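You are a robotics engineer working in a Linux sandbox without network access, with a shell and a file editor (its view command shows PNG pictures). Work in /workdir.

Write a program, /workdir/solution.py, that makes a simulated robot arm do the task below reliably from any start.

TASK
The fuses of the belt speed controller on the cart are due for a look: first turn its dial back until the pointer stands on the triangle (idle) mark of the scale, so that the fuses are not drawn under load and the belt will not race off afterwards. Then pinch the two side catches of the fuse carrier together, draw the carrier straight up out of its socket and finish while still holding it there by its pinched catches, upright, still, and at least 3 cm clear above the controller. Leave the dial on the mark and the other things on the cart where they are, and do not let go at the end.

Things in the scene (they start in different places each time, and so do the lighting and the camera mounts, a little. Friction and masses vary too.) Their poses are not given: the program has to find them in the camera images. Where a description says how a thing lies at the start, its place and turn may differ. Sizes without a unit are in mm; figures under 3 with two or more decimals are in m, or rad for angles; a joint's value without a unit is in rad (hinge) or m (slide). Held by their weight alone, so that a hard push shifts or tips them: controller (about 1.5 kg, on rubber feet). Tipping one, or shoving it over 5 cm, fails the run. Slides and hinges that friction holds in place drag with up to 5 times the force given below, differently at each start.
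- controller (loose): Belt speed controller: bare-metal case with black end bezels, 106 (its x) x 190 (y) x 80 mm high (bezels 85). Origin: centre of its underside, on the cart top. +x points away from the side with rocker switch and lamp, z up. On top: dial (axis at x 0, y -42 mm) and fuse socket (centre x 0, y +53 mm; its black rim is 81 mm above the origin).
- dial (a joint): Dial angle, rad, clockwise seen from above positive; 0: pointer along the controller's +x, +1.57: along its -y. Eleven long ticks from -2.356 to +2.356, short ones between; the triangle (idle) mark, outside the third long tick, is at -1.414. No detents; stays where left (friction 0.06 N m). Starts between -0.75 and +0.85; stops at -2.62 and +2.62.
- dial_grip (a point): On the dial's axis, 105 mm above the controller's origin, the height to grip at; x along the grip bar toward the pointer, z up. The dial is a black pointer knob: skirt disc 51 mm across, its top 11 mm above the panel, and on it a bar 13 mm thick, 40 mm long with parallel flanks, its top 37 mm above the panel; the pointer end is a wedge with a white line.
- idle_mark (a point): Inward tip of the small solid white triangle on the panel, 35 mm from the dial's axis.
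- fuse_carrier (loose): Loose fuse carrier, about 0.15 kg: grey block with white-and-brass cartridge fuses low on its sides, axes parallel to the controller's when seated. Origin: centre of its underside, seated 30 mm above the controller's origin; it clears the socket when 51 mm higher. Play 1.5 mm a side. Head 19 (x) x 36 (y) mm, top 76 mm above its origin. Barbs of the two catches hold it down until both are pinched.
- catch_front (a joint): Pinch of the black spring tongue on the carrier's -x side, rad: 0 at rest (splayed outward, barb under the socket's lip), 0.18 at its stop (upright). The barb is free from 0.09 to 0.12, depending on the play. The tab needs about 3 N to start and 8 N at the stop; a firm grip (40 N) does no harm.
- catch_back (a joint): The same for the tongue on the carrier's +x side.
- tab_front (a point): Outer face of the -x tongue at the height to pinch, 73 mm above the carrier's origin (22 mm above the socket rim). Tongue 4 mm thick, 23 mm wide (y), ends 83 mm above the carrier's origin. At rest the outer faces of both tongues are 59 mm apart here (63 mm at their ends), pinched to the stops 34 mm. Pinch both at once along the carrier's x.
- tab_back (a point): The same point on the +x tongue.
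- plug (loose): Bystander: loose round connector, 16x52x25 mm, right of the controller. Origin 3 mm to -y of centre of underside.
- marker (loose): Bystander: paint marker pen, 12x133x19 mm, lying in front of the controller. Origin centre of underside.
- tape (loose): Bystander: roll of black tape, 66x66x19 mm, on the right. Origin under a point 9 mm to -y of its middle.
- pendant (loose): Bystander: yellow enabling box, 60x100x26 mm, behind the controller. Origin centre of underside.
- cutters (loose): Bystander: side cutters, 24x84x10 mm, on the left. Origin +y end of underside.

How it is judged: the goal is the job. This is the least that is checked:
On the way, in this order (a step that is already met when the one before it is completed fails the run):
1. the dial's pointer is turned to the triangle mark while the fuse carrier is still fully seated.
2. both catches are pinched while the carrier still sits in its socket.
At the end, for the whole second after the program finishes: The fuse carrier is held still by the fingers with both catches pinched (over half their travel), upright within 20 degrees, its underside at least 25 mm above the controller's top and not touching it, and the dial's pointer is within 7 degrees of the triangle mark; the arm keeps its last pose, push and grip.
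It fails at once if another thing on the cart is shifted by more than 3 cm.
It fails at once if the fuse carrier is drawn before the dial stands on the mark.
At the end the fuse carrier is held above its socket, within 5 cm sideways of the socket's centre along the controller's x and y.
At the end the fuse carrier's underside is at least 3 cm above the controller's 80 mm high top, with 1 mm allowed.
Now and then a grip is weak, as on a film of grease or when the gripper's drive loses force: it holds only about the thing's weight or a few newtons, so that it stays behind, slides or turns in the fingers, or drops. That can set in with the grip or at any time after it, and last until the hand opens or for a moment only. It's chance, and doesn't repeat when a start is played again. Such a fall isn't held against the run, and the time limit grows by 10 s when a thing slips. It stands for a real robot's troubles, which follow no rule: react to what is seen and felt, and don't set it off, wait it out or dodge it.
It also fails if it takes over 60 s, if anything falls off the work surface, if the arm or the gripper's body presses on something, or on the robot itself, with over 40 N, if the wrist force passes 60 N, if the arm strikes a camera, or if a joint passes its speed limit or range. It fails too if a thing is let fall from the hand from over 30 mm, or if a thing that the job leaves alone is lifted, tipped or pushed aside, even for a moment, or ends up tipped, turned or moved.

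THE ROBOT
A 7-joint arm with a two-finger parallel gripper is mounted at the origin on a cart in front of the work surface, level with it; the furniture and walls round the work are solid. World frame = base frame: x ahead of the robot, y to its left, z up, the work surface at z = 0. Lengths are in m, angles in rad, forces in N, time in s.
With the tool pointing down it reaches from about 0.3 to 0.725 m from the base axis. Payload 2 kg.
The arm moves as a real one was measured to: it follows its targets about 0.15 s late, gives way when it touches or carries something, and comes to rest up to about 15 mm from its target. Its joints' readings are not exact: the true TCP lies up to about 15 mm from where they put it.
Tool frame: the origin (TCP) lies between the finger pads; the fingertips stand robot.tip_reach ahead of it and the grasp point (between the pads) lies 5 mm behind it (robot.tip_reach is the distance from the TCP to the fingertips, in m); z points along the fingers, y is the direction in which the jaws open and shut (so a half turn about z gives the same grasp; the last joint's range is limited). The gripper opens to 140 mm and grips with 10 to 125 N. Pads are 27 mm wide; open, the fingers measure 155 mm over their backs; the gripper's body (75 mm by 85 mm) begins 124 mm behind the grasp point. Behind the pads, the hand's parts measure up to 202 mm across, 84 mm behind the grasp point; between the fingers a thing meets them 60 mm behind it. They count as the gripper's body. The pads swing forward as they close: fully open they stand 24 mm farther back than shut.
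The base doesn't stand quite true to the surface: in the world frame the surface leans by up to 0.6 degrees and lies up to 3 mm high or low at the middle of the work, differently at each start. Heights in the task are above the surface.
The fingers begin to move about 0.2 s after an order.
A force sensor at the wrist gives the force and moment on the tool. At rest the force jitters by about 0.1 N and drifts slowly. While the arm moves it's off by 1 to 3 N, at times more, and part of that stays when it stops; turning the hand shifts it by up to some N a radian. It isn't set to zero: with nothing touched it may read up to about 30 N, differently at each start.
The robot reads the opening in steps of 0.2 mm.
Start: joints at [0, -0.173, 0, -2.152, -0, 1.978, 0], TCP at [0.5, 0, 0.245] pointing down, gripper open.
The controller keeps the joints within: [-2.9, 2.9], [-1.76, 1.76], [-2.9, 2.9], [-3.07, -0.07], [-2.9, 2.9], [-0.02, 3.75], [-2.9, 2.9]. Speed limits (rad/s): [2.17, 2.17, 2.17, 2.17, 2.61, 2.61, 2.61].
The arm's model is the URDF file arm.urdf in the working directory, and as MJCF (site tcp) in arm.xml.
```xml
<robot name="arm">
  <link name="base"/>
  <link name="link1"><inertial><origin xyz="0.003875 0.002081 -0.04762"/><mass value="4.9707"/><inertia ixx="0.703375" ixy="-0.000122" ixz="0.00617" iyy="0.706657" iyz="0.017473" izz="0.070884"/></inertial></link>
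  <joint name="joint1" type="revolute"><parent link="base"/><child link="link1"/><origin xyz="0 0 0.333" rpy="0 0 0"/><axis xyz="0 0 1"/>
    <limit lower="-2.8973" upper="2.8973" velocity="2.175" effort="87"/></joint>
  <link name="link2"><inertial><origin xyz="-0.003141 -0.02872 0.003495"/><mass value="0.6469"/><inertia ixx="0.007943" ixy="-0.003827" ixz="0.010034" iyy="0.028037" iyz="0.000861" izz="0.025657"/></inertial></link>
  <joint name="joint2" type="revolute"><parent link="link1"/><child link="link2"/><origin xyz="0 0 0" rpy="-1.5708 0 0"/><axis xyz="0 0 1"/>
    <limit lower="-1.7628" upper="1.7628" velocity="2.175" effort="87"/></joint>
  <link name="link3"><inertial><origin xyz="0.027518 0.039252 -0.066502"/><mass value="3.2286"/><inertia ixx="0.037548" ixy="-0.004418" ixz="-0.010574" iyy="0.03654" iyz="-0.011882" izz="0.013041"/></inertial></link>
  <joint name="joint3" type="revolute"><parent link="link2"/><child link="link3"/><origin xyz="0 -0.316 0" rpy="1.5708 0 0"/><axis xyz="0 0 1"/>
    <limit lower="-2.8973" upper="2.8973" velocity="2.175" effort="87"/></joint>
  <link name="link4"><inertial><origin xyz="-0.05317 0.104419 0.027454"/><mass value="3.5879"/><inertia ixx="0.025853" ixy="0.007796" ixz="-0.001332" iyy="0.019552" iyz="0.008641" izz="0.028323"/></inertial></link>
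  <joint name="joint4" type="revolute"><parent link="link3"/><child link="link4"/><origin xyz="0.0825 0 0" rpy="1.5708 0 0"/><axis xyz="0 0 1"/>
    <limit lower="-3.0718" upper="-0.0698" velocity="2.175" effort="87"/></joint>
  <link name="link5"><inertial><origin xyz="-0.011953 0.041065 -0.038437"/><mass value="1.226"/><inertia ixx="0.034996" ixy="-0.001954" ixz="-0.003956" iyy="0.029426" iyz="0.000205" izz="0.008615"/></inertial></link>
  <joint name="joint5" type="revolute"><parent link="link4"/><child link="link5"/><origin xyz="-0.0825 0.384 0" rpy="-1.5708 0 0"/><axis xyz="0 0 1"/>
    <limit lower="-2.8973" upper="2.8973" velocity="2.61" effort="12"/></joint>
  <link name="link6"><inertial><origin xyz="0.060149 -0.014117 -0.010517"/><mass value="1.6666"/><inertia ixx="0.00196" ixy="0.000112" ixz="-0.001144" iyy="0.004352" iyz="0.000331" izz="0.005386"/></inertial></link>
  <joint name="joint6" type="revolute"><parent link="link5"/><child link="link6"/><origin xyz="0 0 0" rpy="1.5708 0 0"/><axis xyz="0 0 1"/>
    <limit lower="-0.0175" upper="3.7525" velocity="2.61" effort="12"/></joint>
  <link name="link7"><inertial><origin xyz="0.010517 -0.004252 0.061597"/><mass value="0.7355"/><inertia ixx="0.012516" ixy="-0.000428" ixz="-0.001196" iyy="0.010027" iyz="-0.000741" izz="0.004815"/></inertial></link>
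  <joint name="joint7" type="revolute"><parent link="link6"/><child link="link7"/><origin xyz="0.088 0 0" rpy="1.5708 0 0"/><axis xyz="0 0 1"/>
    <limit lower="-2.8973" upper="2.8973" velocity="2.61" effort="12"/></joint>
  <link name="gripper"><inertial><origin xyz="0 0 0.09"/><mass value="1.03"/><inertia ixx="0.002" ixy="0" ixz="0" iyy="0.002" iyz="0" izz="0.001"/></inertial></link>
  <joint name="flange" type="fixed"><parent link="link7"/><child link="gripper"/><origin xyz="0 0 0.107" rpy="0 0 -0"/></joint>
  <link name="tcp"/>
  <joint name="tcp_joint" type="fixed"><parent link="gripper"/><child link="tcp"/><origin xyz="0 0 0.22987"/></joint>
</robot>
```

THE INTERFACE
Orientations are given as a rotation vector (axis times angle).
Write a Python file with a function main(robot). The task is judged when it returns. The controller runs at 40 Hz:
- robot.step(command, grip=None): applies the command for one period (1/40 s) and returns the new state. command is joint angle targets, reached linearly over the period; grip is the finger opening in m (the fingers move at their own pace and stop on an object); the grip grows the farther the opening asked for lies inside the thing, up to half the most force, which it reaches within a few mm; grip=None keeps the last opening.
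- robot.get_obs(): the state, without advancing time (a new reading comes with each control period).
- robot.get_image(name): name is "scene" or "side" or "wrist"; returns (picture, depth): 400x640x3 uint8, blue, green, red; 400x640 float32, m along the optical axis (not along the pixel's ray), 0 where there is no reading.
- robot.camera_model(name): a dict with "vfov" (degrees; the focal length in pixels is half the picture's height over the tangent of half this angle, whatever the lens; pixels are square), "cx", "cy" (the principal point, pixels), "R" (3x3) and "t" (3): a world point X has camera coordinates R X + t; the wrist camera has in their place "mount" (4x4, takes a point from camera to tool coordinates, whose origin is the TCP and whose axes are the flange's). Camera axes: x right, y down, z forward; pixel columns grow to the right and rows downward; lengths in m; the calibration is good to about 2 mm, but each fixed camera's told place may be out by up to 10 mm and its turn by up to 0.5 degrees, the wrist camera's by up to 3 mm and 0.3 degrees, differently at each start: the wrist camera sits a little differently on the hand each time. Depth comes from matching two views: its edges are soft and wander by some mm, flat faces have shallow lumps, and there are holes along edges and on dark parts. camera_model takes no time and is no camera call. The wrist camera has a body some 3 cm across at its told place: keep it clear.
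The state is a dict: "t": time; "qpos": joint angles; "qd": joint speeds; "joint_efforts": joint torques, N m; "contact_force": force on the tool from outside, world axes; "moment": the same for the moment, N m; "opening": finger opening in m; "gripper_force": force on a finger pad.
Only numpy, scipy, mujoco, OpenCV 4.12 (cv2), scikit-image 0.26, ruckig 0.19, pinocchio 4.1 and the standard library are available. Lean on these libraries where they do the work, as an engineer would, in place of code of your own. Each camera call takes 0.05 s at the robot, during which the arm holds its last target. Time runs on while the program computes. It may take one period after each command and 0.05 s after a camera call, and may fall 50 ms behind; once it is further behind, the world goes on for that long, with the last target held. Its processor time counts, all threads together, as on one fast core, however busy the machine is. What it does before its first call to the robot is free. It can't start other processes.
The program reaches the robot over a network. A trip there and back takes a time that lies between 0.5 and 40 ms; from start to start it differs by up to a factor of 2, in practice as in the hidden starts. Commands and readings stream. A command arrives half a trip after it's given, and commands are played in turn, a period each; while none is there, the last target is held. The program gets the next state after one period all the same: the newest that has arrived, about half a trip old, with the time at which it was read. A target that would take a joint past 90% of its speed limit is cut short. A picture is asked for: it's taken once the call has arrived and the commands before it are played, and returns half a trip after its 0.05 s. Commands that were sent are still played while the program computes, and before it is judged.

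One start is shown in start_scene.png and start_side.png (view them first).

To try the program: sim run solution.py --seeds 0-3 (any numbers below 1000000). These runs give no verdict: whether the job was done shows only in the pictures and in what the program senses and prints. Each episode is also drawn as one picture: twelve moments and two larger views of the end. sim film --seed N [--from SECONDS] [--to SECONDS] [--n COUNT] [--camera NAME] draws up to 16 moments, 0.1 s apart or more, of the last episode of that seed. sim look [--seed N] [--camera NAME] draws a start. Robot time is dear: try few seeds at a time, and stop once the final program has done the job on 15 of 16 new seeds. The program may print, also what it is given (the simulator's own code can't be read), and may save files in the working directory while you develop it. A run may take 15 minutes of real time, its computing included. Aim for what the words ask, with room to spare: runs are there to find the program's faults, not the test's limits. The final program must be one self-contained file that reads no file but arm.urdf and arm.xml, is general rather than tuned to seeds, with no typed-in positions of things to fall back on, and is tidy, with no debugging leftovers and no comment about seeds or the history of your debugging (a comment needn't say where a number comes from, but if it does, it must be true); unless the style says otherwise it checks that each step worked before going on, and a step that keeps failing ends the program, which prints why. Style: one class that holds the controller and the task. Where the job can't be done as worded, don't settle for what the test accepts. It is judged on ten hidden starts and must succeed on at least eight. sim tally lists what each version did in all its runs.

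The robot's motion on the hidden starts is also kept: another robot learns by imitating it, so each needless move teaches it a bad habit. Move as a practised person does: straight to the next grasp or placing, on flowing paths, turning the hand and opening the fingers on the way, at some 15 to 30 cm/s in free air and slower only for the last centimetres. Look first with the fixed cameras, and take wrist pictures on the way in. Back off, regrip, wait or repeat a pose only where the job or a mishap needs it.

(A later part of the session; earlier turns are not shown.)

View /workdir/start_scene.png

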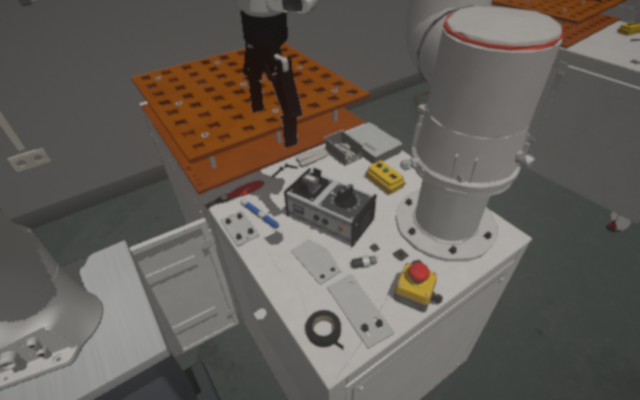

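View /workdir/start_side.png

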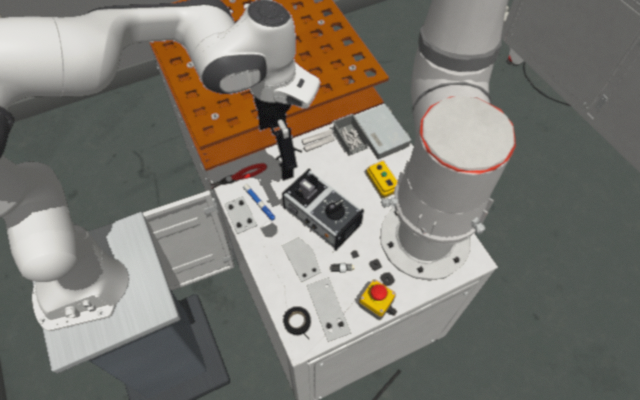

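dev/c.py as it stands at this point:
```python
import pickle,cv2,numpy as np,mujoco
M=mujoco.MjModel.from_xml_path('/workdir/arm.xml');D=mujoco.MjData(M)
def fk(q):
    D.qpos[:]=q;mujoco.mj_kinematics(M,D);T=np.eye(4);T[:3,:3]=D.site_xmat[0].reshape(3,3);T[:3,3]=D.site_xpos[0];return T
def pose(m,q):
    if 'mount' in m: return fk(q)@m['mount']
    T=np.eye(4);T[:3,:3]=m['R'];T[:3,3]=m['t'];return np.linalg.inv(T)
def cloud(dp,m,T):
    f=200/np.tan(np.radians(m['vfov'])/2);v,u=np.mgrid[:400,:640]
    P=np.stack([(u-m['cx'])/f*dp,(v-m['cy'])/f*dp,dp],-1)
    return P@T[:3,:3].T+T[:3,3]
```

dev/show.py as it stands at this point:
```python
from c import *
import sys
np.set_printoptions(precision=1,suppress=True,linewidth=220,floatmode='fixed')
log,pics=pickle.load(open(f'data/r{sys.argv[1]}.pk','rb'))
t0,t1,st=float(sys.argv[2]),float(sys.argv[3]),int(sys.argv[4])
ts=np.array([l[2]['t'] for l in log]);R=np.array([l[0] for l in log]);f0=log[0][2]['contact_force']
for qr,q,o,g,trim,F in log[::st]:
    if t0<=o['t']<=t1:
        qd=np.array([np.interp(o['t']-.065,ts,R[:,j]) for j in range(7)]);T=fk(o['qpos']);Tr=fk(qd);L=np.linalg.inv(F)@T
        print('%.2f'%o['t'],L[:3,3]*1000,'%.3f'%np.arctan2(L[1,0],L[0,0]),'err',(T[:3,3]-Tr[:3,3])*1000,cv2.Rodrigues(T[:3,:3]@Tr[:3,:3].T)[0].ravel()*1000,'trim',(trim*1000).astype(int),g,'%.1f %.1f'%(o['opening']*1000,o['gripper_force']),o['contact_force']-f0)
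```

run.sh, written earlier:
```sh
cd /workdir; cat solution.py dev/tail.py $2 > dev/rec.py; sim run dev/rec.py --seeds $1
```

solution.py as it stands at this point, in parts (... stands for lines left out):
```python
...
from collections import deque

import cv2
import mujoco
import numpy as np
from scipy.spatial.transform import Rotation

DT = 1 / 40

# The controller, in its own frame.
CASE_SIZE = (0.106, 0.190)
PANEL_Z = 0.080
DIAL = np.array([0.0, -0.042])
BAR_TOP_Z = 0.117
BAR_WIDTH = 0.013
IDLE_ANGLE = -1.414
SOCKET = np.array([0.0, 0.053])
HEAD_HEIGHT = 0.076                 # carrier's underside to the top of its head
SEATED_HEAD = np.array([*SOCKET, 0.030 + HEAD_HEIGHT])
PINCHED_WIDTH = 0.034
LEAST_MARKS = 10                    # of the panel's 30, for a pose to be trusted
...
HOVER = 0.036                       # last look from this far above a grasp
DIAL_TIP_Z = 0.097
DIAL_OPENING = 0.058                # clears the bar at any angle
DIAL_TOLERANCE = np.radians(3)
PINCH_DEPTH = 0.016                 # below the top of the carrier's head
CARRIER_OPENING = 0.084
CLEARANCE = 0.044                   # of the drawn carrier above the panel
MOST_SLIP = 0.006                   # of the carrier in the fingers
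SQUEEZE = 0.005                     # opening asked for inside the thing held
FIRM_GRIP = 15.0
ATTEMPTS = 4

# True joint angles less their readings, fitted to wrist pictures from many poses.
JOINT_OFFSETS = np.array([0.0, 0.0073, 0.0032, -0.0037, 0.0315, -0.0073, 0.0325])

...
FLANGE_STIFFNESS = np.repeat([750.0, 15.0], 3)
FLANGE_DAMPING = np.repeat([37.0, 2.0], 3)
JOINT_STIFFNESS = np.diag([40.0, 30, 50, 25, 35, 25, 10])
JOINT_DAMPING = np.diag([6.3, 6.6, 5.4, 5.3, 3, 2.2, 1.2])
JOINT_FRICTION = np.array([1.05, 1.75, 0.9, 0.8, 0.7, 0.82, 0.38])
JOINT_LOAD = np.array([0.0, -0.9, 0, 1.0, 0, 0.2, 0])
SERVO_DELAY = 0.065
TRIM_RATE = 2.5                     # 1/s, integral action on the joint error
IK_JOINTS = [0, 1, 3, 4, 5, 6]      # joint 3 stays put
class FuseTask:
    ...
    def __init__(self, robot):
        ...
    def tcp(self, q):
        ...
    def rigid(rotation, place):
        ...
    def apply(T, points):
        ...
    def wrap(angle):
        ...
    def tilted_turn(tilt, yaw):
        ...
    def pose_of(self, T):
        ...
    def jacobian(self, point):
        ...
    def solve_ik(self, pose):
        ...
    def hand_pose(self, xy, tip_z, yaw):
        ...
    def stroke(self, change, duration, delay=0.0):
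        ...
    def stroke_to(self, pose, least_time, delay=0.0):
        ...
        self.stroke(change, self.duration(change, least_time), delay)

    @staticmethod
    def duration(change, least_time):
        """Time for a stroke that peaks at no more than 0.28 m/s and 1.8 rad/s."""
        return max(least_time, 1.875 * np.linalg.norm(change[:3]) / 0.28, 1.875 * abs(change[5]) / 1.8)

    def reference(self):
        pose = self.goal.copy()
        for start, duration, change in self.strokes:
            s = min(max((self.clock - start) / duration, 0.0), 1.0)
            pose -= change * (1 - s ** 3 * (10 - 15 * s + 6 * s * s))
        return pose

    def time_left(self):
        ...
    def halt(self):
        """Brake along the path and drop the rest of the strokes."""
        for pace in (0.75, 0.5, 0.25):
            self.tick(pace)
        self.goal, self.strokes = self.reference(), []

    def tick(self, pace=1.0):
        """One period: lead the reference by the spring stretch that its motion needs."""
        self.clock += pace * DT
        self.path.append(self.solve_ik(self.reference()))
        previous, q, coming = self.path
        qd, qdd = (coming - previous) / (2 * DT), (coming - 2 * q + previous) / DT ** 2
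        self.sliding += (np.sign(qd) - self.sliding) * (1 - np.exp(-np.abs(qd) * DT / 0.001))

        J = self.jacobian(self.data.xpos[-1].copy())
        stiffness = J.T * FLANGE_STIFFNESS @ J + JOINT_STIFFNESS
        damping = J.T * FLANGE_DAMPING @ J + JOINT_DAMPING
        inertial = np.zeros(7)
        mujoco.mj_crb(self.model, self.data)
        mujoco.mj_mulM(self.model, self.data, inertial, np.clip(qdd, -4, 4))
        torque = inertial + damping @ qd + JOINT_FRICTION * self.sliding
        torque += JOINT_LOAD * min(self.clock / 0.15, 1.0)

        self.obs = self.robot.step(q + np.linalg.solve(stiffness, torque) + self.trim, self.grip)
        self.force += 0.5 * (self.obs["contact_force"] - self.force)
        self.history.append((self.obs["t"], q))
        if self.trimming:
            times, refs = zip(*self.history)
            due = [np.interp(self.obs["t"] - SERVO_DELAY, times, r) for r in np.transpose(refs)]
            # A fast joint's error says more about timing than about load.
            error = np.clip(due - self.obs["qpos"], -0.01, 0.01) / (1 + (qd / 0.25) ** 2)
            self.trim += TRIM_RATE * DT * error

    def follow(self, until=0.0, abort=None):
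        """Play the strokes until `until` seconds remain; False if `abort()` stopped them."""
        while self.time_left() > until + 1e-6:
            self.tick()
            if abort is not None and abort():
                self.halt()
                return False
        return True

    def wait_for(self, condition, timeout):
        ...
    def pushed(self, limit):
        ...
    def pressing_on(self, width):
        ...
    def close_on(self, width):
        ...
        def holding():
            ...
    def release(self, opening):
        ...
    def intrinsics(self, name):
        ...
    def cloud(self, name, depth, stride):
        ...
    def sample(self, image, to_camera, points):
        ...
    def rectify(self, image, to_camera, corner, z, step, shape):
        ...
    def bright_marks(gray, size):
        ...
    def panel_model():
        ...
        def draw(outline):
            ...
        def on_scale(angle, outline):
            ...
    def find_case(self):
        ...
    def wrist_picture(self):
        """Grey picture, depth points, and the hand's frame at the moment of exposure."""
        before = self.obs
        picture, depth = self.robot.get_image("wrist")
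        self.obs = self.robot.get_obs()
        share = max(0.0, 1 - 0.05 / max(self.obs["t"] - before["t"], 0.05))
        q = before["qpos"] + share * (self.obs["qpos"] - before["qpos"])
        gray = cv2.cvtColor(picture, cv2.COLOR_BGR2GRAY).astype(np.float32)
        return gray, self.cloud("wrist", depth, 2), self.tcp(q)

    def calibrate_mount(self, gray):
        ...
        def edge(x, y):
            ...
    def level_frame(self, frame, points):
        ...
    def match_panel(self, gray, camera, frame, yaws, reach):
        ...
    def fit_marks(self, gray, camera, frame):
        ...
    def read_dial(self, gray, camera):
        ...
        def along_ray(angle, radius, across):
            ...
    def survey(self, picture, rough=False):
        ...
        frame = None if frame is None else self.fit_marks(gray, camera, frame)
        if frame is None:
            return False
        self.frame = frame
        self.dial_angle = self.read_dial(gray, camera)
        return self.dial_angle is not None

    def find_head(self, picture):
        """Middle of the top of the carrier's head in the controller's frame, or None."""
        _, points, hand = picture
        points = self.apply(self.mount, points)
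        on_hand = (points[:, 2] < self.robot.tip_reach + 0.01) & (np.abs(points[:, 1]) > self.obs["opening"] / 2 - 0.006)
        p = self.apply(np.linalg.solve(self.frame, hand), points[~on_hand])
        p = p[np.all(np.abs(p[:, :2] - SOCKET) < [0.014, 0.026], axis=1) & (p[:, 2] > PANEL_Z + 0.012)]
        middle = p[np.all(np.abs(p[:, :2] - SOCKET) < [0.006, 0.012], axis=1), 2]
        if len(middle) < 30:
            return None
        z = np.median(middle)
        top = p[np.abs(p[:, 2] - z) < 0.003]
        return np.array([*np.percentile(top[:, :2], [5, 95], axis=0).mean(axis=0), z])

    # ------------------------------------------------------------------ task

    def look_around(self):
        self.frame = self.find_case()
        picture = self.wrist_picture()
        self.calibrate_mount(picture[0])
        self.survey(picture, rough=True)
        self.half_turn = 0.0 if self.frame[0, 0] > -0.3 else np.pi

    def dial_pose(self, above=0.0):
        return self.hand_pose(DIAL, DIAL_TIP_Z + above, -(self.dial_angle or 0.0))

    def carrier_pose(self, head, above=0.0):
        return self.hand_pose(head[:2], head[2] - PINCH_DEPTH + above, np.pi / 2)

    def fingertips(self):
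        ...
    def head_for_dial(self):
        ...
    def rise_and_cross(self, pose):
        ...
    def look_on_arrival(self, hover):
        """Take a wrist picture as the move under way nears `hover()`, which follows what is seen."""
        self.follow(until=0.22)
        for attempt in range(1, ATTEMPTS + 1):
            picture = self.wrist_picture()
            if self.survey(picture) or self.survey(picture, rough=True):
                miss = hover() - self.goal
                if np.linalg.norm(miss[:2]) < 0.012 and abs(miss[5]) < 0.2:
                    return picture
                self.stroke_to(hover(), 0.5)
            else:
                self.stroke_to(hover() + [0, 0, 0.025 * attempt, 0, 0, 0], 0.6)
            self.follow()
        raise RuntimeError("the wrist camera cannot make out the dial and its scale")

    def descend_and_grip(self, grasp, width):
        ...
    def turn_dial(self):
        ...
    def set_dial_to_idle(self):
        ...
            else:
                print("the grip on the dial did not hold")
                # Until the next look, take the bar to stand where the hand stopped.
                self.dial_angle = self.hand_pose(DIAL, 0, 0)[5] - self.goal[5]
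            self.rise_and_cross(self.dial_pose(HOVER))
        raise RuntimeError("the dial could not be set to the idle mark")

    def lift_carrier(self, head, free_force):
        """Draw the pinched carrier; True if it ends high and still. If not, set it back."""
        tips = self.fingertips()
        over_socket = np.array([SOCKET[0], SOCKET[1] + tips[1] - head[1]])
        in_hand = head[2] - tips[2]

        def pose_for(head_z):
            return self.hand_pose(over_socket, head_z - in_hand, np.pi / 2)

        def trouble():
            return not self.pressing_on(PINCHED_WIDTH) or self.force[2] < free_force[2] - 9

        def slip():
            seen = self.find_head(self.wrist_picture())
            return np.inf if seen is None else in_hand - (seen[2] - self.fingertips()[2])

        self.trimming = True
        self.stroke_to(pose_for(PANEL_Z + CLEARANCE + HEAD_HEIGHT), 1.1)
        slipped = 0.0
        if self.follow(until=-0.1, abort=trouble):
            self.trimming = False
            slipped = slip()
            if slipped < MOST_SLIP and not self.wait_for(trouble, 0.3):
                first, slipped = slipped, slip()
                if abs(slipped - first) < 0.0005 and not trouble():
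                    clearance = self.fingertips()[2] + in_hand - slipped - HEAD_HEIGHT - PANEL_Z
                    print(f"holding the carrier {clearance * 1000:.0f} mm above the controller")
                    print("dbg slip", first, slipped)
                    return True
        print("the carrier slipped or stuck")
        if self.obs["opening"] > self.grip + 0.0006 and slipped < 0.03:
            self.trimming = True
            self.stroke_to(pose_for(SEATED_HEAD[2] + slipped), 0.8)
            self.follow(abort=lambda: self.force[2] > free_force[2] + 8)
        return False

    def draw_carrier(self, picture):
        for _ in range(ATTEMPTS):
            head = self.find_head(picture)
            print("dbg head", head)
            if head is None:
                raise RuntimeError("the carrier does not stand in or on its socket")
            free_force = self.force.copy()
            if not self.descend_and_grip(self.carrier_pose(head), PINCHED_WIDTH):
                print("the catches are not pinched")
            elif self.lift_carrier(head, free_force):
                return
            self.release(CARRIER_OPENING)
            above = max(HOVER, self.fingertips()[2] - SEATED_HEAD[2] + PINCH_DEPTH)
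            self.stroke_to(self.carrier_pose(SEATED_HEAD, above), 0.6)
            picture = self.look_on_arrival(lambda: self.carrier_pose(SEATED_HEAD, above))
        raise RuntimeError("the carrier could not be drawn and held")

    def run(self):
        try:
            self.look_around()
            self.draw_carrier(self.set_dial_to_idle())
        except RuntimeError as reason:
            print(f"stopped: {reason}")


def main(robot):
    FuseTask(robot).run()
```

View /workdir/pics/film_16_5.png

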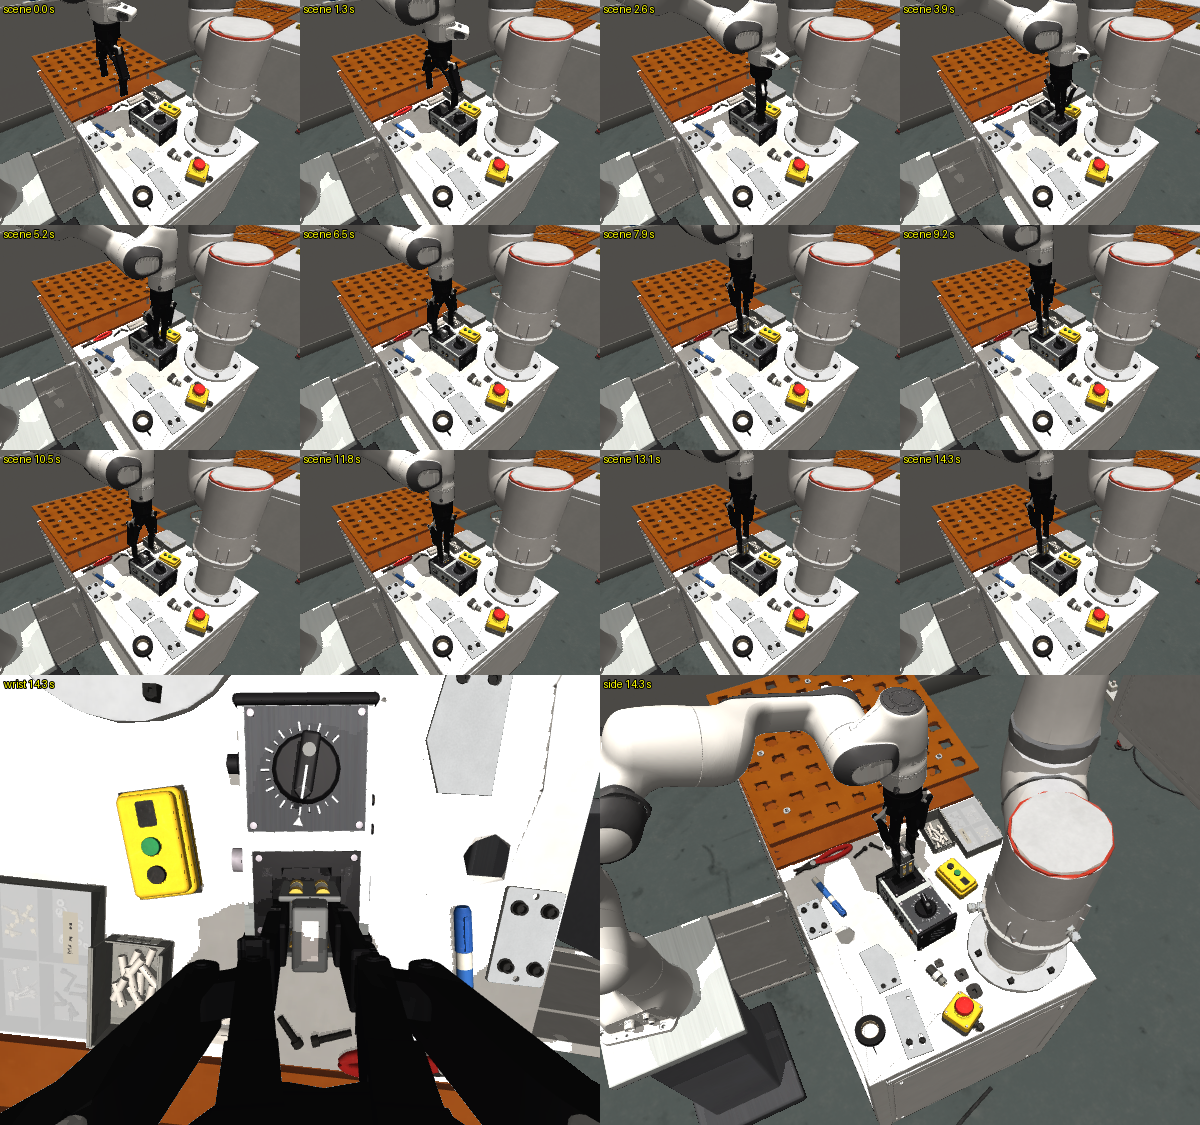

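```bash
cd /workdir; sed -i 's/T=fk(o\[.qpos.\]);Tr=fk(qd)/OF=np.array([0.0, 0.0073, 0.0032, -0.0037, 0.0315, -0.0073, 0.0325]);T=fk(o["qpos"]+OF);Tr=fk(qd+OF)/' dev/show.py
cat > dev/fake.py <<'E'
import sys,time;sys.path.insert(0,'/workdir')
from c import *
import solution as S
np.set_printoptions(precision=1,suppress=True,linewidth=200)
class Fake:
    tip_reach=.014
    def __init__(s,pics): s.p=pics;s.i=0
    def get_obs(s): return s.p[max(s.i-1,0)][4]
    def camera_model(s,n): return [p[2] for p in s.p if p[0]==n][0]
    def get_image(s,n): s.i+=1;assert s.p[s.i-1][0]==n;return s.p[s.i-1][1]
E
cat > dev/expo.py <<'E'
from fake import *
from scipy.interpolate import CubicHermiteSpline as H
for f in sys.argv[1:]:
    log,pics=pickle.load(open(f'data/r{f}.pk','rb'));r=Fake(pics);t=S.FuseTask(r);t.look_around();F0=t.frame
    for j in range(3,len(pics)):
        b,a=pics[j][3:5];t.obs=b;p=t.wrist_picture();v=np.linalg.norm(t.tcp(a['qpos'])[:3,3]-t.tcp(b['qpos'])[:3,3])/(a['t']-b['t'])
        t.frame=F0;t.dbg=();ok=t.survey(p)
        if not ok:continue
        hand=F0@np.linalg.inv(t.frame)@p[2];h=H([b['t'],a['t']],[b['qpos'],a['qpos']],[b['qd'],a['qd']])
        ts=np.arange(b['t']-.03,a['t'],.002);e=[(t.tcp(h(x))[:3,3]-hand[:3,3])*1000 for x in ts];k=np.argmin(np.linalg.norm(e,axis=1))
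        print(f,j,'v %.3f'%v,'span %.3f'%(a['t']-b['t']),'after-expo %.3f'%(a['t']-ts[k]),'expo-before %.3f'%(ts[k]-b['t']),e[k],'now',(p[2]-hand)[:3,3]*1000)
E
python dev/expo.py 960 659 795 937; python dev/show.py 960 0 4.6 2 | cut -c1-200
```

```text
960 3 v 0.142 span 0.067 after-expo 0.055 expo-before 0.012 [-0.1  0.7 -0.4] now [ 0.2  0.5 -0.6]
960 4 v 0.188 span 0.067 after-expo 0.061 expo-before 0.006 [-0.5 -0.  -0.1] now [-1.   1.8 -0.2]
960 5 v 0.001 span 0.058 after-expo 0.088 expo-before -0.030 [-0.1  0.7 -0.2] now [-0.2  0.7 -0.2]
960 6 v 0.000 span 0.058 after-expo 0.040 expo-before 0.018 [-0.3  0.8 -0.2] now [-0.3  0.8 -0.2]
659 3 v 0.142 span 0.067 after-expo 0.059 expo-before 0.008 [-0.1  0.1 -0.2] now [ 0.5 -0.6 -0.7]
659 4 v 0.183 span 0.067 after-expo 0.059 expo-before 0.008 [-0.1 -0.  -0.4] now [-0.2  1.4 -0.5]
659 5 v 0.001 span 0.058 after-expo 0.000 expo-before 0.058 [ 0.4  0.6 -0.4] now [ 0.4  0.6 -0.4]
659 6 v 0.000 span 0.058 after-expo 0.088 expo-before -0.030 [ 0.4  0.5 -0.4] now [ 0.4  0.5 -0.4]
795 3 v 0.259 span 0.067 after-expo 0.059 expo-before 0.008 [0.4 0.5 0.2] now [ 2.  -0.7 -0.9]
795 4 v 0.170 span 0.067 after-expo 0.057 expo-before 0.010 [0.2 0.1 0.2] now [ 0.8 -0.3 -0.3]
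795 5 v 0.183 span 0.067 after-expo 0.061 expo-before 0.006 [-0.2 -0.   0.1] now [-0.4  1.8 -0. ]
795 6 v 0.004 span 0.067 after-expo 0.097 expo-before -0.030 [ 0.1  0.6 -0.1] now [ 0.1  0.8 -0.1]
795 7 v 0.000 span 0.058 after-expo 0.028 expo-before 0.030 [-0.1  0.9 -0.2] now [-0.1  0.9 -0.2]
795 8 v 0.138 span 0.058 after-expo 0.052 expo-before 0.006 [-0.1  0.2  0.1] now [0.  0.2 0.5]
795 9 v 0.003 span 0.058 after-expo 0.000 expo-before 0.058 [ 0.3  0.8 -0.1] now [ 0.3  0.9 -0.1]
795 10 v 0.000 span 0.058 after-expo 0.088 expo-before -0.030 [ 0.2  0.9 -0.1] now [ 0.2  0.9 -0.1]
937 3 v 0.173 span 0.058 after-expo 0.046 expo-before 0.012 [-0.2  0.4 -0.3] now [-0.7  0.8  0.2]
937 4 v 0.187 span 0.058 after-expo 0.052 expo-before 0.006 [-0.9 -0.2  0. ] now [-0.9  0.2 -0. ]
937 5 v 0.001 span 0.067 after-expo 0.097 expo-before -0.030 [-0.6  0.5 -0.1] now [-0.7  0.5 -0.1]
937 6 v 0.000 span 0.067 after-expo 0.097 expo-before -0.030 [-0.6  0.7 -0.2] now [-0.6  0.7 -0.2]
0.57 [-114.0   44.8  241.2] -0.305 err [ 0.0 -0.0  0.0] [0.0 0.0 0.0] trim [0 0 0 0 0 0 0] 0.058 139.9 0.0 [0.0 0.0 0.0]
0.62 [-114.0   44.8  241.2] -0.305 err [ 0.0 -0.0 -0.0] [0.0 0.0 0.0] trim [0 0 0 0 0 0 0] 0.058 139.9 0.0 [-0.0 -0.0  0.1]
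0.67 [-114.1   44.8  241.2] -0.305 err [-0.1  0.0  0.0] [ 0.0  0.1 -0.4] trim [0 0 0 0 0 0 0] 0.058 139.9 0.0 [-0.1  0.2  0.1]
0.72 [-114.1   44.8  240.8] -0.303 err [-0.6  0.2  0.0] [ 0.1  0.9 -2.4] trim [0 0 0 0 0 0 0] 0.058 139.9 0.0 [-0.5  0.3  0.5]
0.77 [-113.6   44.6  239.9] -0.294 err [-1.4  0.7 -0.1] [ 0.3  2.4 -3.7] trim [0 0 0 0 0 0 0] 0.058 137.6 0.0 [-1.4  0.2 -0.6]
0.82 [-111.3   43.5  238.2] -0.277 err [-1.4  1.2  0.1] [ 0.7  2.1 -5.7] trim [0 0 0 0 0 0 0] 0.058 126.0 0.0 [-0.8  1.4 -0.7]
0.87 [-107.7   41.3  235.7] -0.250 err [-1.2  1.6  0.3] [ 1.4  1.5 -8.2] trim [0 0 0 0 0 0 0] 0.058 113.6 0.0 [ 0.1  1.7 -0.3]
0.92 [-102.8   37.9  232.1] -0.211 err [-0.9  1.8  0.5] [  2.2   0.9 -10.8] trim [0 0 0 0 0 0 0] 0.058 101.0 0.0 [-1.1  1.8 -0.2]
0.97 [-96.9  33.4 227.5] -0.162 err [-0.8  1.7  0.7] [  2.6   0.5 -13.1] trim [0 0 0 0 0 0 0] 0.058 88.5 0.0 [-1.6  1.3 -0.5]
1.02 [-90.0  27.9 222.0] -0.102 err [-0.7  1.5  0.8] [  2.7   0.1 -14.7] trim [-1  0  0  0 -1  0  0] 0.058 75.9 0.0 [-0.7  1.9  0.1]
1.07 [-82.2  21.7 215.7] -0.033 err [-0.6  1.2  1.0] [  2.8  -0.3 -15.8] trim [-1  0  0  0 -1  0  0] 0.058 63.5 0.0 [-0.4  1.0 -0.9]
1.12 [-73.6  15.0 208.8] 0.043 err [-0.6  1.1  1.2] [  2.8  -0.7 -16.4] trim [-1  0  0  0 -1  1  0] 0.058 58.1 0.0 [ 0.7  0.9 -1.3]
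1.17 [-64.6   8.0 201.5] 0.125 err [-0.6  1.0  1.4] [  2.9  -1.2 -16.5] trim [-1  0  0  0 -2  1  0] 0.058 58.0 0.0 [-0.2  1.3 -0.3]
1.22 [-55.3   0.9 194.0] 0.208 err [-0.5  0.9  1.6] [  2.9  -1.6 -16.1] trim [-1  0  0  0 -2  1  0] 0.058 58.0 0.0 [-1.1 -0.0 -1.0]
1.27 [-46.0  -6.2 186.6] 0.292 err [-0.5  0.9  1.7] [  2.9  -2.0 -15.1] trim [-1  0  0  0 -3  1  0] 0.058 58.0 0.0 [-0.2  0.0  0.3]
1.32 [-37.1 -13.0 179.3] 0.373 err [-0.4  0.8  1.8] [  2.8  -2.2 -13.6] trim [-1  0  0  0 -3  1  0] 0.058 58.0 0.0 [-0.3  0.1  0.2]
1.37 [-28.7 -19.4 172.4] 0.449 err [-0.3  0.7  1.8] [  2.8  -2.2 -11.8] trim [-1  0  0  1 -4  1  0] 0.058 58.0 0.0 [-0.8 -0.8  1.9]
1.42 [-21.2 -25.2 166.1] 0.518 err [-0.2  0.6  1.6] [ 2.7 -2.1 -9.7] trim [-1  1  0  1 -4  1  0] 0.058 58.0 0.0 [ 1.0 -0.4 -0.2]
1.47 [-14.7 -30.3 160.6] 0.578 err [-0.1  0.4  1.4] [ 2.5 -1.9 -7.3] trim [-1  1  0  1 -4  1  0] 0.058 58.0 0.0 [ 1.1 -0.5 -0.9]
1.58 [ -4.5 -39.3 151.8] 0.671 err [ 1.8 -0.7 -0.5] [ 1.7 -1.4  9.9] trim [-1  1  0  1 -5  1  0] 0.058 58.0 0.0 [-0.6 -0.8 -0.2]
1.63 [ -2.0 -41.2 149.6] 0.695 err [ 3.6 -1.5 -1.9] [ 1.1 -1.1 25.5] trim [ 0  0  0  0 -5  1  0] 0.058 58.0 0.0 [-0.5 -0.9 -0.8]
1.68 [ -0.5 -42.3 148.6] 0.711 err [ 3.0 -1.1 -1.1] [ 1.0 -0.5 22.4] trim [ 0  0  0  0 -5  1  0] 0.058 58.0 0.0 [ 0.6  0.0 -0.3]
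1.73 [  0.3 -42.7 148.2] 0.719 err [ 1.9 -0.5  0.2] [ 1.0 -0.1 16.4] trim [ 0 -1  0 -1 -5  1  1] 0.058 58.0 0.0 [ 0.2 -0.0  0.5]
1.78 [  0.4 -43.0 147.6] 0.722 err [ 1.1 -0.5  1.4] [ 1.0  0.4 12.4] trim [ 0 -1  0 -2 -6  1  2] 0.058 58.0 0.0 [-0.7 -0.2  0.2]
1.83 [  0.5 -43.1 146.5] 0.722 err [ 0.9 -0.6  2.3] [ 1.3  0.8 12.0] trim [ 0 -1  0 -3 -6  2  3] 0.058 58.0 0.0 [-0.6 -0.4  1.2]
1.88 [  0.4 -43.1 143.9] 0.719 err [ 0.7 -0.8  2.6] [ 1.7  0.5 10.5] trim [ 0 -1  0 -4 -6  3  4] 0.058 58.0 0.0 [-0.7 -0.4 -0.1]
1.93 [ -0.0 -43.1 139.8] 0.714 err [ 0.3 -0.9  2.0] [1.6 0.6 6.2] trim [ 0 -1  0 -5 -6  3  5] 0.058 58.0 0.0 [-0.6 -1.0  0.5]
1.98 [ -0.5 -42.9 134.8] 0.709 err [-0.3 -1.0  1.2] [1.1 1.1 2.5] trim [ 0 -1  0 -5 -6  4  6] 0.058 58.0 0.0 [-0.3 -0.2  0.2]
2.03 [ -0.9 -42.6 129.5] 0.707 err [-0.7 -0.8  0.2] [ 0.6  1.5 -0.1] trim [ 0 -1  0 -5 -7  4  7] 0.058 58.0 0.0 [-1.9  0.4  0.1]
2.08 [ -1.0 -42.2 124.3] 0.705 err [-0.9 -0.5 -0.6] [ 0.2  1.6 -1.8] trim [ 1 -1  0 -5 -7  4  7] 0.058 58.0 0.0 [-1.6  0.5 -0.0]
2.13 [ -1.0 -41.8 119.7] 0.704 err [-1.0 -0.1 -1.1] [-0.1  1.6 -2.9] trim [ 1 -1  0 -5 -7  4  7] 0.058 58.0 0.0 [-1.2 -0.3 -0.2]
2.18 [ -0.9 -41.5 115.9] 0.703 err [-1.0  0.2 -1.4] [-0.4  1.3 -3.5] trim [ 1 -1  0 -5 -7  4  7] 0.058 58.0 0.0 [-1.0  0.2 -1.2]
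2.23 [ -0.7 -41.3 113.0] 0.703 err [-0.9  0.5 -1.4] [-0.6  0.9 -3.9] trim [ 1 -1  0 -4 -7  4  6] 0.008 58.0 0.0 [-0.6  0.1 -0.6]
2.28 [ -0.6 -41.3 111.2] 0.703 err [-0.8  0.6 -1.3] [-0.7  0.4 -4.0] trim [ 0 -1  0 -4 -6  3  5] 0.008 58.0 0.0 [-0.4  0.4 -0.8]
2.33 [ -0.5 -41.3 110.3] 0.703 err [-0.7  0.6 -1.1] [-0.7 -0.1 -4.0] trim [ 0 -1  0 -3 -6  3  5] 0.008 58.0 0.0 [-0.6  0.2 -0.8]
2.38 [ -0.4 -41.3 110.2] 0.703 err [-0.6  0.5 -0.9] [-0.7 -0.4 -4.0] trim [ 0 -1  0 -3 -6  2  4] 0.008 58.0 0.0 [-1.1  0.4 -0.2]
2.43 [ -0.3 -41.4 110.2] 0.703 err [-0.4  0.5 -0.8] [-0.7 -0.9 -4.0] trim [ 0 -1  0 -2 -6  2  3] 0.008 50.1 0.0 [-0.6 -0.1 -0.1]
2.48 [ -0.3 -41.4 110.2] 0.703 err [-0.4  0.5 -0.8] [-0.8 -0.9 -4.0] trim [ 0 -1  0 -2 -6  1  3] 0.008 37.8 0.0 [-0.8  0.0 -0.3]
2.53 [ -0.3 -41.4 110.2] 0.703 err [-0.4  0.5 -0.8] [-0.8 -0.9 -4.0] trim [ 0 -1  0 -1 -6  1  2] 0.008 25.2 0.0 [-0.8 -0.0 -0.2]
2.58 [ -0.3 -41.4 110.2] 0.703 err [-0.4  0.5 -0.8] [-0.8 -0.9 -3.9] trim [ 0  0  0 -1 -6  0  1] 0.008 12.8 2.8 [-1.0  0.2  1.7]
2.63 [ -0.1 -41.4 110.5] 0.702 err [-0.3  0.5 -0.5] [-0.8 -1.3 -4.4] trim [ 0  0  0  0 -6  0  1] 0.008 10.2 57.4 [-3.4  0.8  5.5]
2.68 [ -0.1 -41.4 110.5] 0.702 err [-0.3  0.5 -0.5] [-0.8 -1.3 -4.4] trim [ 0  0  0  0 -6  0  1] 0.008 10.1 57.4 [-3.9  0.7  4.0]
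2.73 [ -0.1 -41.4 110.5] 0.702 err [-0.3  0.5 -0.5] [-0.8 -1.3 -4.4] trim [ 0  0  0  0 -6  0  1] 0.008 10.1 57.4 [-3.8  0.8  3.6]
2.78 [ -0.1 -41.4 110.5] 0.702 err [-0.3  0.5 -0.5] [-0.8 -1.3 -5.4] trim [ 0  0  0  0 -6  0  1] 0.008 10.1 57.4 [-4.0  0.8  3.5]
2.83 [ -0.1 -41.4 110.5] 0.707 err [-0.3  0.5 -0.5] [-0.7 -1.3 -9.2] trim [ 0  0  0  0 -6  0  1] 0.008 10.1 57.4 [-3.8  0.9  3.8]
2.88 [ -0.1 -41.4 110.5] 0.726 err [-0.3  0.5 -0.5] [ -0.7  -1.3 -13.8] trim [ 0  0  0  0 -6  0  1] 0.008 10.1 57.4 [-4.2  0.7  3.7]
2.93 [ -0.1 -41.4 110.5] 0.762 err [-0.3  0.5 -0.5] [ -0.6  -1.3 -18.8] trim [ 0  0  0  0 -6  0  1] 0.008 10.1 57.4 [-4.7  1.0  3.8]
2.98 [ -0.1 -41.4 110.5] 0.818 err [-0.3  0.5 -0.5] [ -0.6  -1.3 -23.0] trim [ 0  0  0  0 -6  0  1] 0.008 10.1 57.5 [-5.1  1.3  4.2]
3.03 [ -0.1 -41.4 110.5] 0.890 err [-0.3  0.6 -0.5] [ -0.5  -1.3 -25.3] trim [ 0  0  0  0 -6  0  1] 0.008 10.1 57.5 [-6.4  0.8  4.7]
3.08 [ -0.1 -41.4 110.5] 0.975 err [-0.3  0.6 -0.5] [ -0.5  -1.3 -25.5] trim [ 0  0  0  0 -6  0  1] 0.008 10.1 57.6 [-8.9  1.3  5.3]
3.13 [ -0.2 -41.3 110.4] 1.066 err [-0.3  0.6 -0.6] [ -0.5  -1.1 -24.3] trim [ 0  0  0  0 -6  0  1] 0.008 10.1 57.7 [-8.1  1.9  6.8]
3.18 [ -0.2 -41.3 110.4] 1.155 err [-0.4  0.6 -0.6] [ -0.5  -0.9 -21.9] trim [ 0  0  0  0 -6  0  1] 0.008 10.1 57.8 [-8.3  1.7  6.9]
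3.23 [ -0.3 -41.2 110.4] 1.238 err [-0.5  0.6 -0.6] [ -0.6  -0.6 -18.5] trim [ 0  0  0  0 -6  0  1] 0.008 10.1 57.8 [-7.7  0.8  7.3]
3.28 [ -0.4 -41.2 110.4] 1.308 err [-0.6  0.6 -0.6] [ -0.6  -0.4 -13.6] trim [ 0  0  0  0 -6  0  1] 0.008 10.1 57.8 [-6.9  1.3  7.2]
3.33 [ -0.4 -41.2 110.4] 1.361 err [-0.6  0.7 -0.6] [-0.7 -0.3 -8.1] trim [ 0  0  0  0 -6  0  1] 0.008 10.1 57.8 [-7.4  0.5  7.2]
3.38 [ -0.5 -41.2 110.4] 1.395 err [-0.7  0.7 -0.6] [-0.7 -0.2 -3.1] trim [ 0  0  0  0 -6  0  1] 0.084 10.1 57.8 [-8.4  0.9  7.2]
3.43 [ -0.5 -41.2 110.4] 1.411 err [-0.7  0.7 -0.6] [-0.8 -0.1  0.0] trim [ 0  0  0  0 -6  0  1] 0.084 10.1 57.8 [-8.4  1.3  7.6]
3.48 [ -0.5 -41.2 110.4] 1.414 err [-0.7  0.7 -0.6] [-0.8 -0.1  0.3] trim [ 0  0  0  0 -6  0  1] 0.084 10.1 57.8 [-7.8  1.3  7.3]
3.53 [ -0.5 -41.2 110.4] 1.414 err [-0.7  0.7 -0.6] [-0.8 -0.1  0.3] trim [ 0  0  0  0 -6  0  1] 0.084 10.1 57.8 [-7.8  1.2  7.3]
3.58 [ -0.6 -41.2 110.4] 1.414 err [-0.8  0.7 -0.6] [-0.8  0.0  0.3] trim [ 0  0  0  0 -6  0  1] 0.084 12.6 13.7 [-5.3  1.2 -1.5]
3.63 [ -0.7 -41.1 109.7] 1.415 err [-0.9  0.6 -1.3] [-0.8  0.6  0.6] trim [ 0  0  0  0 -6  0  1] 0.084 24.2 0.0 [-1.0 -0.4 -0.7]
3.68 [ -0.8 -41.1 109.6] 1.415 err [-0.9  0.6 -1.4] [-0.8  0.7  0.9] trim [ 0  0  0  0 -5  0  1] 0.084 36.6 0.0 [-1.3 -0.0 -0.4]
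3.73 [ -0.7 -41.1 109.6] 1.415 err [-0.9  0.6 -1.5] [-0.8  0.6  1.1] trim [ 0  0  0  0 -5  0  0] 0.084 49.2 0.0 [-1.4 -0.4 -0.0]
3.78 [ -0.5 -41.2 109.9] 1.415 err [-0.6  0.6 -2.0] [-0.9 -0.0  1.2] trim [ 0  0  0  0 -5  0  0] 0.084 61.7 0.0 [-1.4 -0.2 -0.9]
3.83 [  0.1 -41.4 111.5] 1.415 err [ 0.0  0.6 -2.4] [-1.0 -1.2  1.3] trim [ 0  0  0  1 -5 -1  0] 0.084 74.1 0.0 [-0.9  0.3 -1.6]
3.88 [  0.5 -41.3 115.1] 1.416 err [ 0.4  0.3 -2.2] [-1.0 -1.2  1.0] trim [ 0  0  0  1 -5 -1  0] 0.084 83.3 0.0 [-1.2 -0.4 -1.4]
3.93 [  0.7 -40.3 120.2] 1.418 err [ 0.8 -0.4 -1.4] [-1.0 -1.3  0.2] trim [ 0 -1  0  2 -5 -2  0] 0.084 84.0 0.0 [-0.5 -0.8  0.0]
3.98 [  0.9 -37.3 126.1] 1.423 err [ 1.2 -1.1 -0.4] [-0.9 -1.5 -0.6] trim [ 0 -1  0  1 -5 -2  0] 0.084 84.0 0.0 [-0.1 -2.7  0.5]
4.03 [  0.9 -32.1 131.8] 1.432 err [ 1.4 -1.6  0.6] [-0.8 -1.4 -1.3] trim [ 0 -1  0  1 -5 -2  0] 0.084 84.0 0.0 [-0.1 -2.6  0.5]
4.08 [  1.0 -24.5 136.7] 1.445 err [ 1.5 -1.9  1.5] [-0.7 -1.3 -1.9] trim [ 0 -1  0  1 -4 -2  0] 0.084 84.0 0.0 [-0.9 -1.4  1.0]
4.13 [  0.9 -15.0 140.2] 1.460 err [ 1.4 -1.9  2.1] [-0.5 -1.0 -2.2] trim [ 0 -1  0  0 -4 -1  0] 0.084 84.0 0.0 [-0.2 -1.2  0.2]
4.18 [  0.7  -4.1 141.9] 1.477 err [ 1.1 -1.6  2.4] [-0.3 -0.4 -2.4] trim [ 0 -1  0  0 -4 -1  0] 0.084 84.0 0.0 [ 0.1 -0.4 -0.4]
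4.23 [  0.1   7.6 142.3] 1.496 err [ 0.4 -1.2  2.3] [-0.1  1.7 -2.3] trim [ 0 -1  0  0 -4  0  0] 0.084 84.0 0.0 [ 0.2  0.3 -0.5]
4.28 [ -0.1  18.9 142.0] 1.514 err [ 0.1 -0.8  2.0] [ 0.0  2.2 -2.0] trim [ 0 -1  0  0 -4  0  0] 0.084 84.0 0.0 [-0.3  0.2 -0.1]
4.40 [  0.6  39.1 140.3] 1.551 err [-0.7  2.8  1.0] [0.3 1.1 3.6] trim [ 0 -1  0 -1 -4  1  0] 0.084 84.0 0.0 [-1.2  1.2  0.1]
4.45 [  0.5  44.8 140.0] 1.561 err [-1.7  6.2  0.7] [0.3 0.5 9.8] trim [ 0 -1  0 -1 -4  1  0] 0.084 84.0 0.0 [-2.4  2.0  0.3]
4.50 [  0.3  47.6 139.8] 1.567 err [-1.3  4.1  0.5] [ 0.2 -0.2  7.5] trim [-1 -1  0  0 -4  1  0] 0.084 84.0 0.0 [-1.8  1.2 -0.1]
4.55 [  0.1  48.4 139.4] 1.571 err [-0.6  0.4  0.5] [-0.1 -0.7  3.9] trim [-2  0  0  0 -4  1  0] 0.084 84.0 0.0 [-1.6  0.7  0.3]
4.60 [ -0.3  48.3 138.5] 1.573 err [-0.2 -2.2  0.8] [-0.9 -1.1  1.8] trim [-2  0  0  0 -4  1  1] 0.084 84.0 0.0 [-1.3 -0.1  0.3]
```

```bash
cd /workdir; python - <<'E'
s=open('solution.py').read()
def rep(a,b):
    global s
    assert s.count(a)==1,(a,s.count(a))
    s=s.replace(a,b)
rep('''    def reference(self):
        pose = self.goal.copy()''','''    def reference(self, time):
        pose = self.goal.copy()''')
rep('(self.clock - start) / duration','(time - start) / duration')
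rep('self.goal, self.strokes = self.reference(), []','self.goal, self.strokes = self.reference(self.clock), []')
rep('''self.solve_ik(self.reference()))
''','''self.solve_ik(self.reference(self.clock)))
''')
rep('''    def follow(self''','''    def skip(self, time):
        """Let the reference run on through a pause in the commands, as the arm does."""
        self.clock += time
        for back in (2 * DT, DT, 0.0):
            self.path.append(self.solve_ik(self.reference(self.clock - back)))
        self.history.append((self.obs["t"], self.path[1]))

    def follow(self''')
rep('''        share = max(0.0, 1 - 0.05 / max(self.obs["t"] - before["t"], 0.05))
''','''        pause = max(self.obs["t"] - before["t"], PICTURE_AGE)
        if self.strokes:
            self.skip(pause)
        share = 1 - PICTURE_AGE / pause
''')
rep('''DT = 1 / 40
''','''DT = 1 / 40
PICTURE_AGE = 0.056                 # of a picture, at the first reading after it
''')
rep('self.follow(until=0.22)','self.follow(until=0.33)')
rep('''MOST_SLIP = 0.006                   # of the carrier in the fingers
''','''LEAST_CLEARANCE = 0.037
MOST_SLIP = 0.012                   # of the carrier in the fingers
''')
a=s.index('    def find_head');b=s.index('    # ------------------------------------------------------------------ task')
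s=s[:a]+'''    def find_head(self, picture):
        """Middle of the top of the carrier's head in the controller's frame, or None."""
        _, points, hand = picture
        points = self.apply(self.mount, points)
        beside = np.abs(points[:, 1]) > self.obs["opening"] / 2 - 0.004
        on_hand = np.where(beside, points[:, 2] < self.robot.tip_reach + 0.01, points[:, 2] < -0.055)
        p = self.apply(np.linalg.solve(self.frame, hand), points[~on_hand])
        p = p[np.all(np.abs(p[:, :2] - SOCKET) < [0.014, 0.026], axis=1) & (p[:, 2] > PANEL_Z + 0.012)]
        middle = p[np.all(np.abs(p[:, :2] - SOCKET) < [0.006, 0.012], axis=1), 2]
        if len(middle) < 30:
            return None
        z = np.median(middle)
        top = p[np.abs(p[:, 2] - z) < 0.003]
        return np.array([*np.percentile(top[:, :2], [5, 95], axis=0).mean(axis=0), z])

    def head_shift(self, first, second, head):
        """How far the held carrier's head moved between two wrist pictures, in pixels."""
        to_camera = np.linalg.solve(first[2] @ self.mount, self.frame)
        p = self.intrinsics("wrist") @ self.apply(to_camera, head)
        start = np.float32([p[:2] / p[2]])
        end, found, _ = cv2.calcOpticalFlowPyrLK(np.uint8(first[0]), np.uint8(second[0]), start, None,
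                                                 winSize=(25, 55), maxLevel=1)
        return np.linalg.norm(end - start) if found.all() else np.inf

'''+s[b:]
a=s.index('    def lift_carrier');b=s.index('    def run(self')
s=s[:a]+'''    def lift_carrier(self, head, free_force):
        """Draw the pinched carrier; True if it ends high and still. If not, set it back."""
        tips = self.fingertips()
        over_socket = SOCKET + [0, tips[1] - head[1]]
        first_depth = depth = head[2] - tips[2]     # of the head in the fingers

        def move_head_to(z, time):
            self.trimming = True
            self.stroke_to(self.hand_pose(over_socket, z - depth, np.pi / 2), time)

        def trouble():
            return not self.pressing_on(PINCHED_WIDTH) or self.force[2] < free_force[2] - 9

        def empty():
            return self.obs["opening"] < self.grip + 0.0005 and self.obs["gripper_force"] < 1

        for time in (1.1, 0.6):
            move_head_to(PANEL_Z + CLEARANCE + HEAD_HEIGHT, time)
            if not self.follow(until=-0.1, abort=trouble):
                break
            self.trimming = False
            picture = self.wrist_picture()
            head = self.find_head(picture)
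            if head is None:
                break
            depth = np.clip(head[2] - self.fingertips()[2], -0.007, first_depth)
            if first_depth - depth > MOST_SLIP or self.wait_for(trouble, 0.2):
                break
            shift = self.head_shift(picture, self.wrist_picture(), head)
            print("dbg", head, first_depth - depth, shift)
            if shift > 0.3 or trouble():
                break
            clearance = head[2] - HEAD_HEIGHT - PANEL_Z
            if clearance > LEAST_CLEARANCE:
                print(f"holding the carrier {clearance * 1000:.0f} mm above the controller")
                return True
        print("the carrier slipped or stuck")
        if not empty():
            move_head_to(SEATED_HEAD[2], 0.5 + 9 * abs(self.fingertips()[2] + depth - SEATED_HEAD[2]))
            self.follow(abort=lambda: self.force[2] > free_force[2] + 8 or empty())
        return False

    def draw_carrier(self, picture):
        for _ in range(ATTEMPTS):
            head = self.find_head(picture)
            print("dbg head", head)
            if head is None:
                raise RuntimeError("the carrier does not stand in or on its socket")
            if np.linalg.norm(head - SEATED_HEAD) < 0.004:
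                head = SEATED_HEAD      # the socket places it better than depth does
            free_force = self.force.copy()
            if not self.descend_and_grip(self.carrier_pose(head), PINCHED_WIDTH):
                print("the catches are not pinched")
            elif self.lift_carrier(head, free_force):
                return
            self.release(CARRIER_OPENING)
            above = max(HOVER, self.fingertips()[2] - SEATED_HEAD[2] + PINCH_DEPTH)
            self.stroke_to(self.carrier_pose(SEATED_HEAD, above), 0.7)
            picture = self.look_on_arrival(lambda: self.carrier_pose(SEATED_HEAD, above))
        raise RuntimeError("the carrier could not be drawn and held")

'''+s[b:]
open('solution.py','w').write(s)
E
sh dev/run.sh 5,7,8,9
```

```text
seed 5: ran (9.97 s, 0.65 s of it while the program computed)
  peaks (forces smoothed over 0.04 s; joint_speed as a share of its limit): {'wrist_N': 12.28, 'joint_speed': 0.69}
  printed:
      survey 0.59 False [ 0.6178 -0.0522 -0.0004  0.0126 -0.0011  0.1269] None [19.0, 1.0015]
      survey 1.32 True [ 0.6182 -0.0527 -0.0007  0.011   0.0004  0.1266] 0.6532498457923885 [24.0, 1.0018, 0.1, 0.71]
      survey 1.86 True [ 0.618  -0.052  -0.0004  0.0126  0.0008  0.1221] 0.6424324822929677 [25.0, 1.0032, 0.06, 0.91]
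      survey 5.97 True [ 0.617  -0.0516 -0.0005  0.0096  0.0012  0.1277] -1.394342275207418 [28.0, 1.0038, -0.13, 1.01]
    the pointer is +1.1 degrees from the idle mark
    dbg head [0.0005 0.0517 0.1058]
    dbg [-0.0006  0.0494  0.2002] 0.0004911205307942396 0.10614591
    holding the carrier 44 mm above the controller
    tag 795 mount [ 2.2376  1.036  -1.4239]
seed 7: ran (9.06 s, 0.36 s of it while the program computed)
  peaks (forces smoothed over 0.04 s; joint_speed as a share of its limit): {'wrist_N': 12.66, 'joint_speed': 0.69}
  printed:
      survey 0.43 True [ 0.5934 -0.0419  0.0035  0.0128 -0.0087  0.1059] 0.26061009767920074 [23.0, 1.0022, 0.12, 0.84]
      survey 1.4 True [ 0.5932 -0.0425  0.0032  0.0137 -0.0075  0.1042] 0.256638097083622 [17.0, 1.0013, -0.08, 1.12]
      survey 5.12 True [ 0.5921 -0.0416  0.003   0.0127 -0.0015  0.1055] -1.408940436185969 [22.0, 1.0012, 0.11, 1.07]
    the pointer is +0.3 degrees from the idle mark
    dbg head [0.0002 0.0511 0.1056]
    dbg [-0.0003  0.048   0.1999] 0.0007190820088501665 0.032278206
    holding the carrier 44 mm above the controller
    tag 668 mount [-0.375 -0.25   0.   ]
seed 8: ran (9.08 s, 0.47 s of it while the program computed)
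  peaks (forces smoothed over 0.04 s; joint_speed as a share of its limit): {'wrist_N': 12.72, 'joint_speed': 0.69}
  printed:
      survey 0.54 True [ 0.5798 -0.024   0.0014  0.0046  0.0038  0.3532] 0.2440075189761964 [21.0, 0.9988, -0.06, 0.79]
      survey 1.43 True [ 0.5808 -0.0246  0.0011  0.0067  0.0034  0.3554] 0.2505595079092532 [14.0, 0.9983, 0.32, 0.85]
      survey 5.14 True [ 0.5796 -0.0251  0.001   0.0011  0.0076  0.353 ] -1.4056504904064564 [26.0, 1.0011, 0.1, 1.24]
    the pointer is +0.5 degrees from the idle mark
    dbg head [0.0004 0.0499 0.1055]
    dbg [-0.001   0.0492  0.1999] 0.0007721911527406311 0.008931177
    holding the carrier 44 mm above the controller
    tag 662 mount [-0.7728 -0.6311  0.3528]
seed 9: ran (9.78 s, 0.38 s of it while the program computed)
  peaks (forces smoothed over 0.04 s; joint_speed as a share of its limit): {'wrist_N': 11.86, 'joint_speed': 0.69}
  printed:
      survey 0.46 True [ 0.6424 -0.0178 -0.0014  0.0027  0.0094  0.3499] 0.6637241526161665 [23.0, 1.0042, -0.24, 1.02]
      survey 1.63 True [ 0.6418 -0.0177  0.0001  0.0035  0.0075  0.3508] 0.7302045263031165 [21.0, 1.0016, 0.13, 0.66]
      survey 5.84 True [ 0.642  -0.0187 -0.0008 -0.0047  0.0089  0.3496] -1.4122911443010726 [28.0, 1.0052, 0.17, 0.85]
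    the pointer is +0.1 degrees from the idle mark
    dbg head [0.0003 0.0499 0.1057]
    dbg [-0.0002  0.0508  0.2004] 0.00028023747196233295 0.0024147967
    holding the carrier 44 mm above the controller
    tag 561 mount [0.375 1.75  0.   ]
seed 5 drawn, picture: /workdir/pics/film_20_5.png
seed 7 drawn, picture: /workdir/pics/film_20_7.png
seed 8 drawn, picture: /workdir/pics/film_20_8.png
seed 9 drawn, picture: /workdir/pics/film_20_9.png
4 run
```

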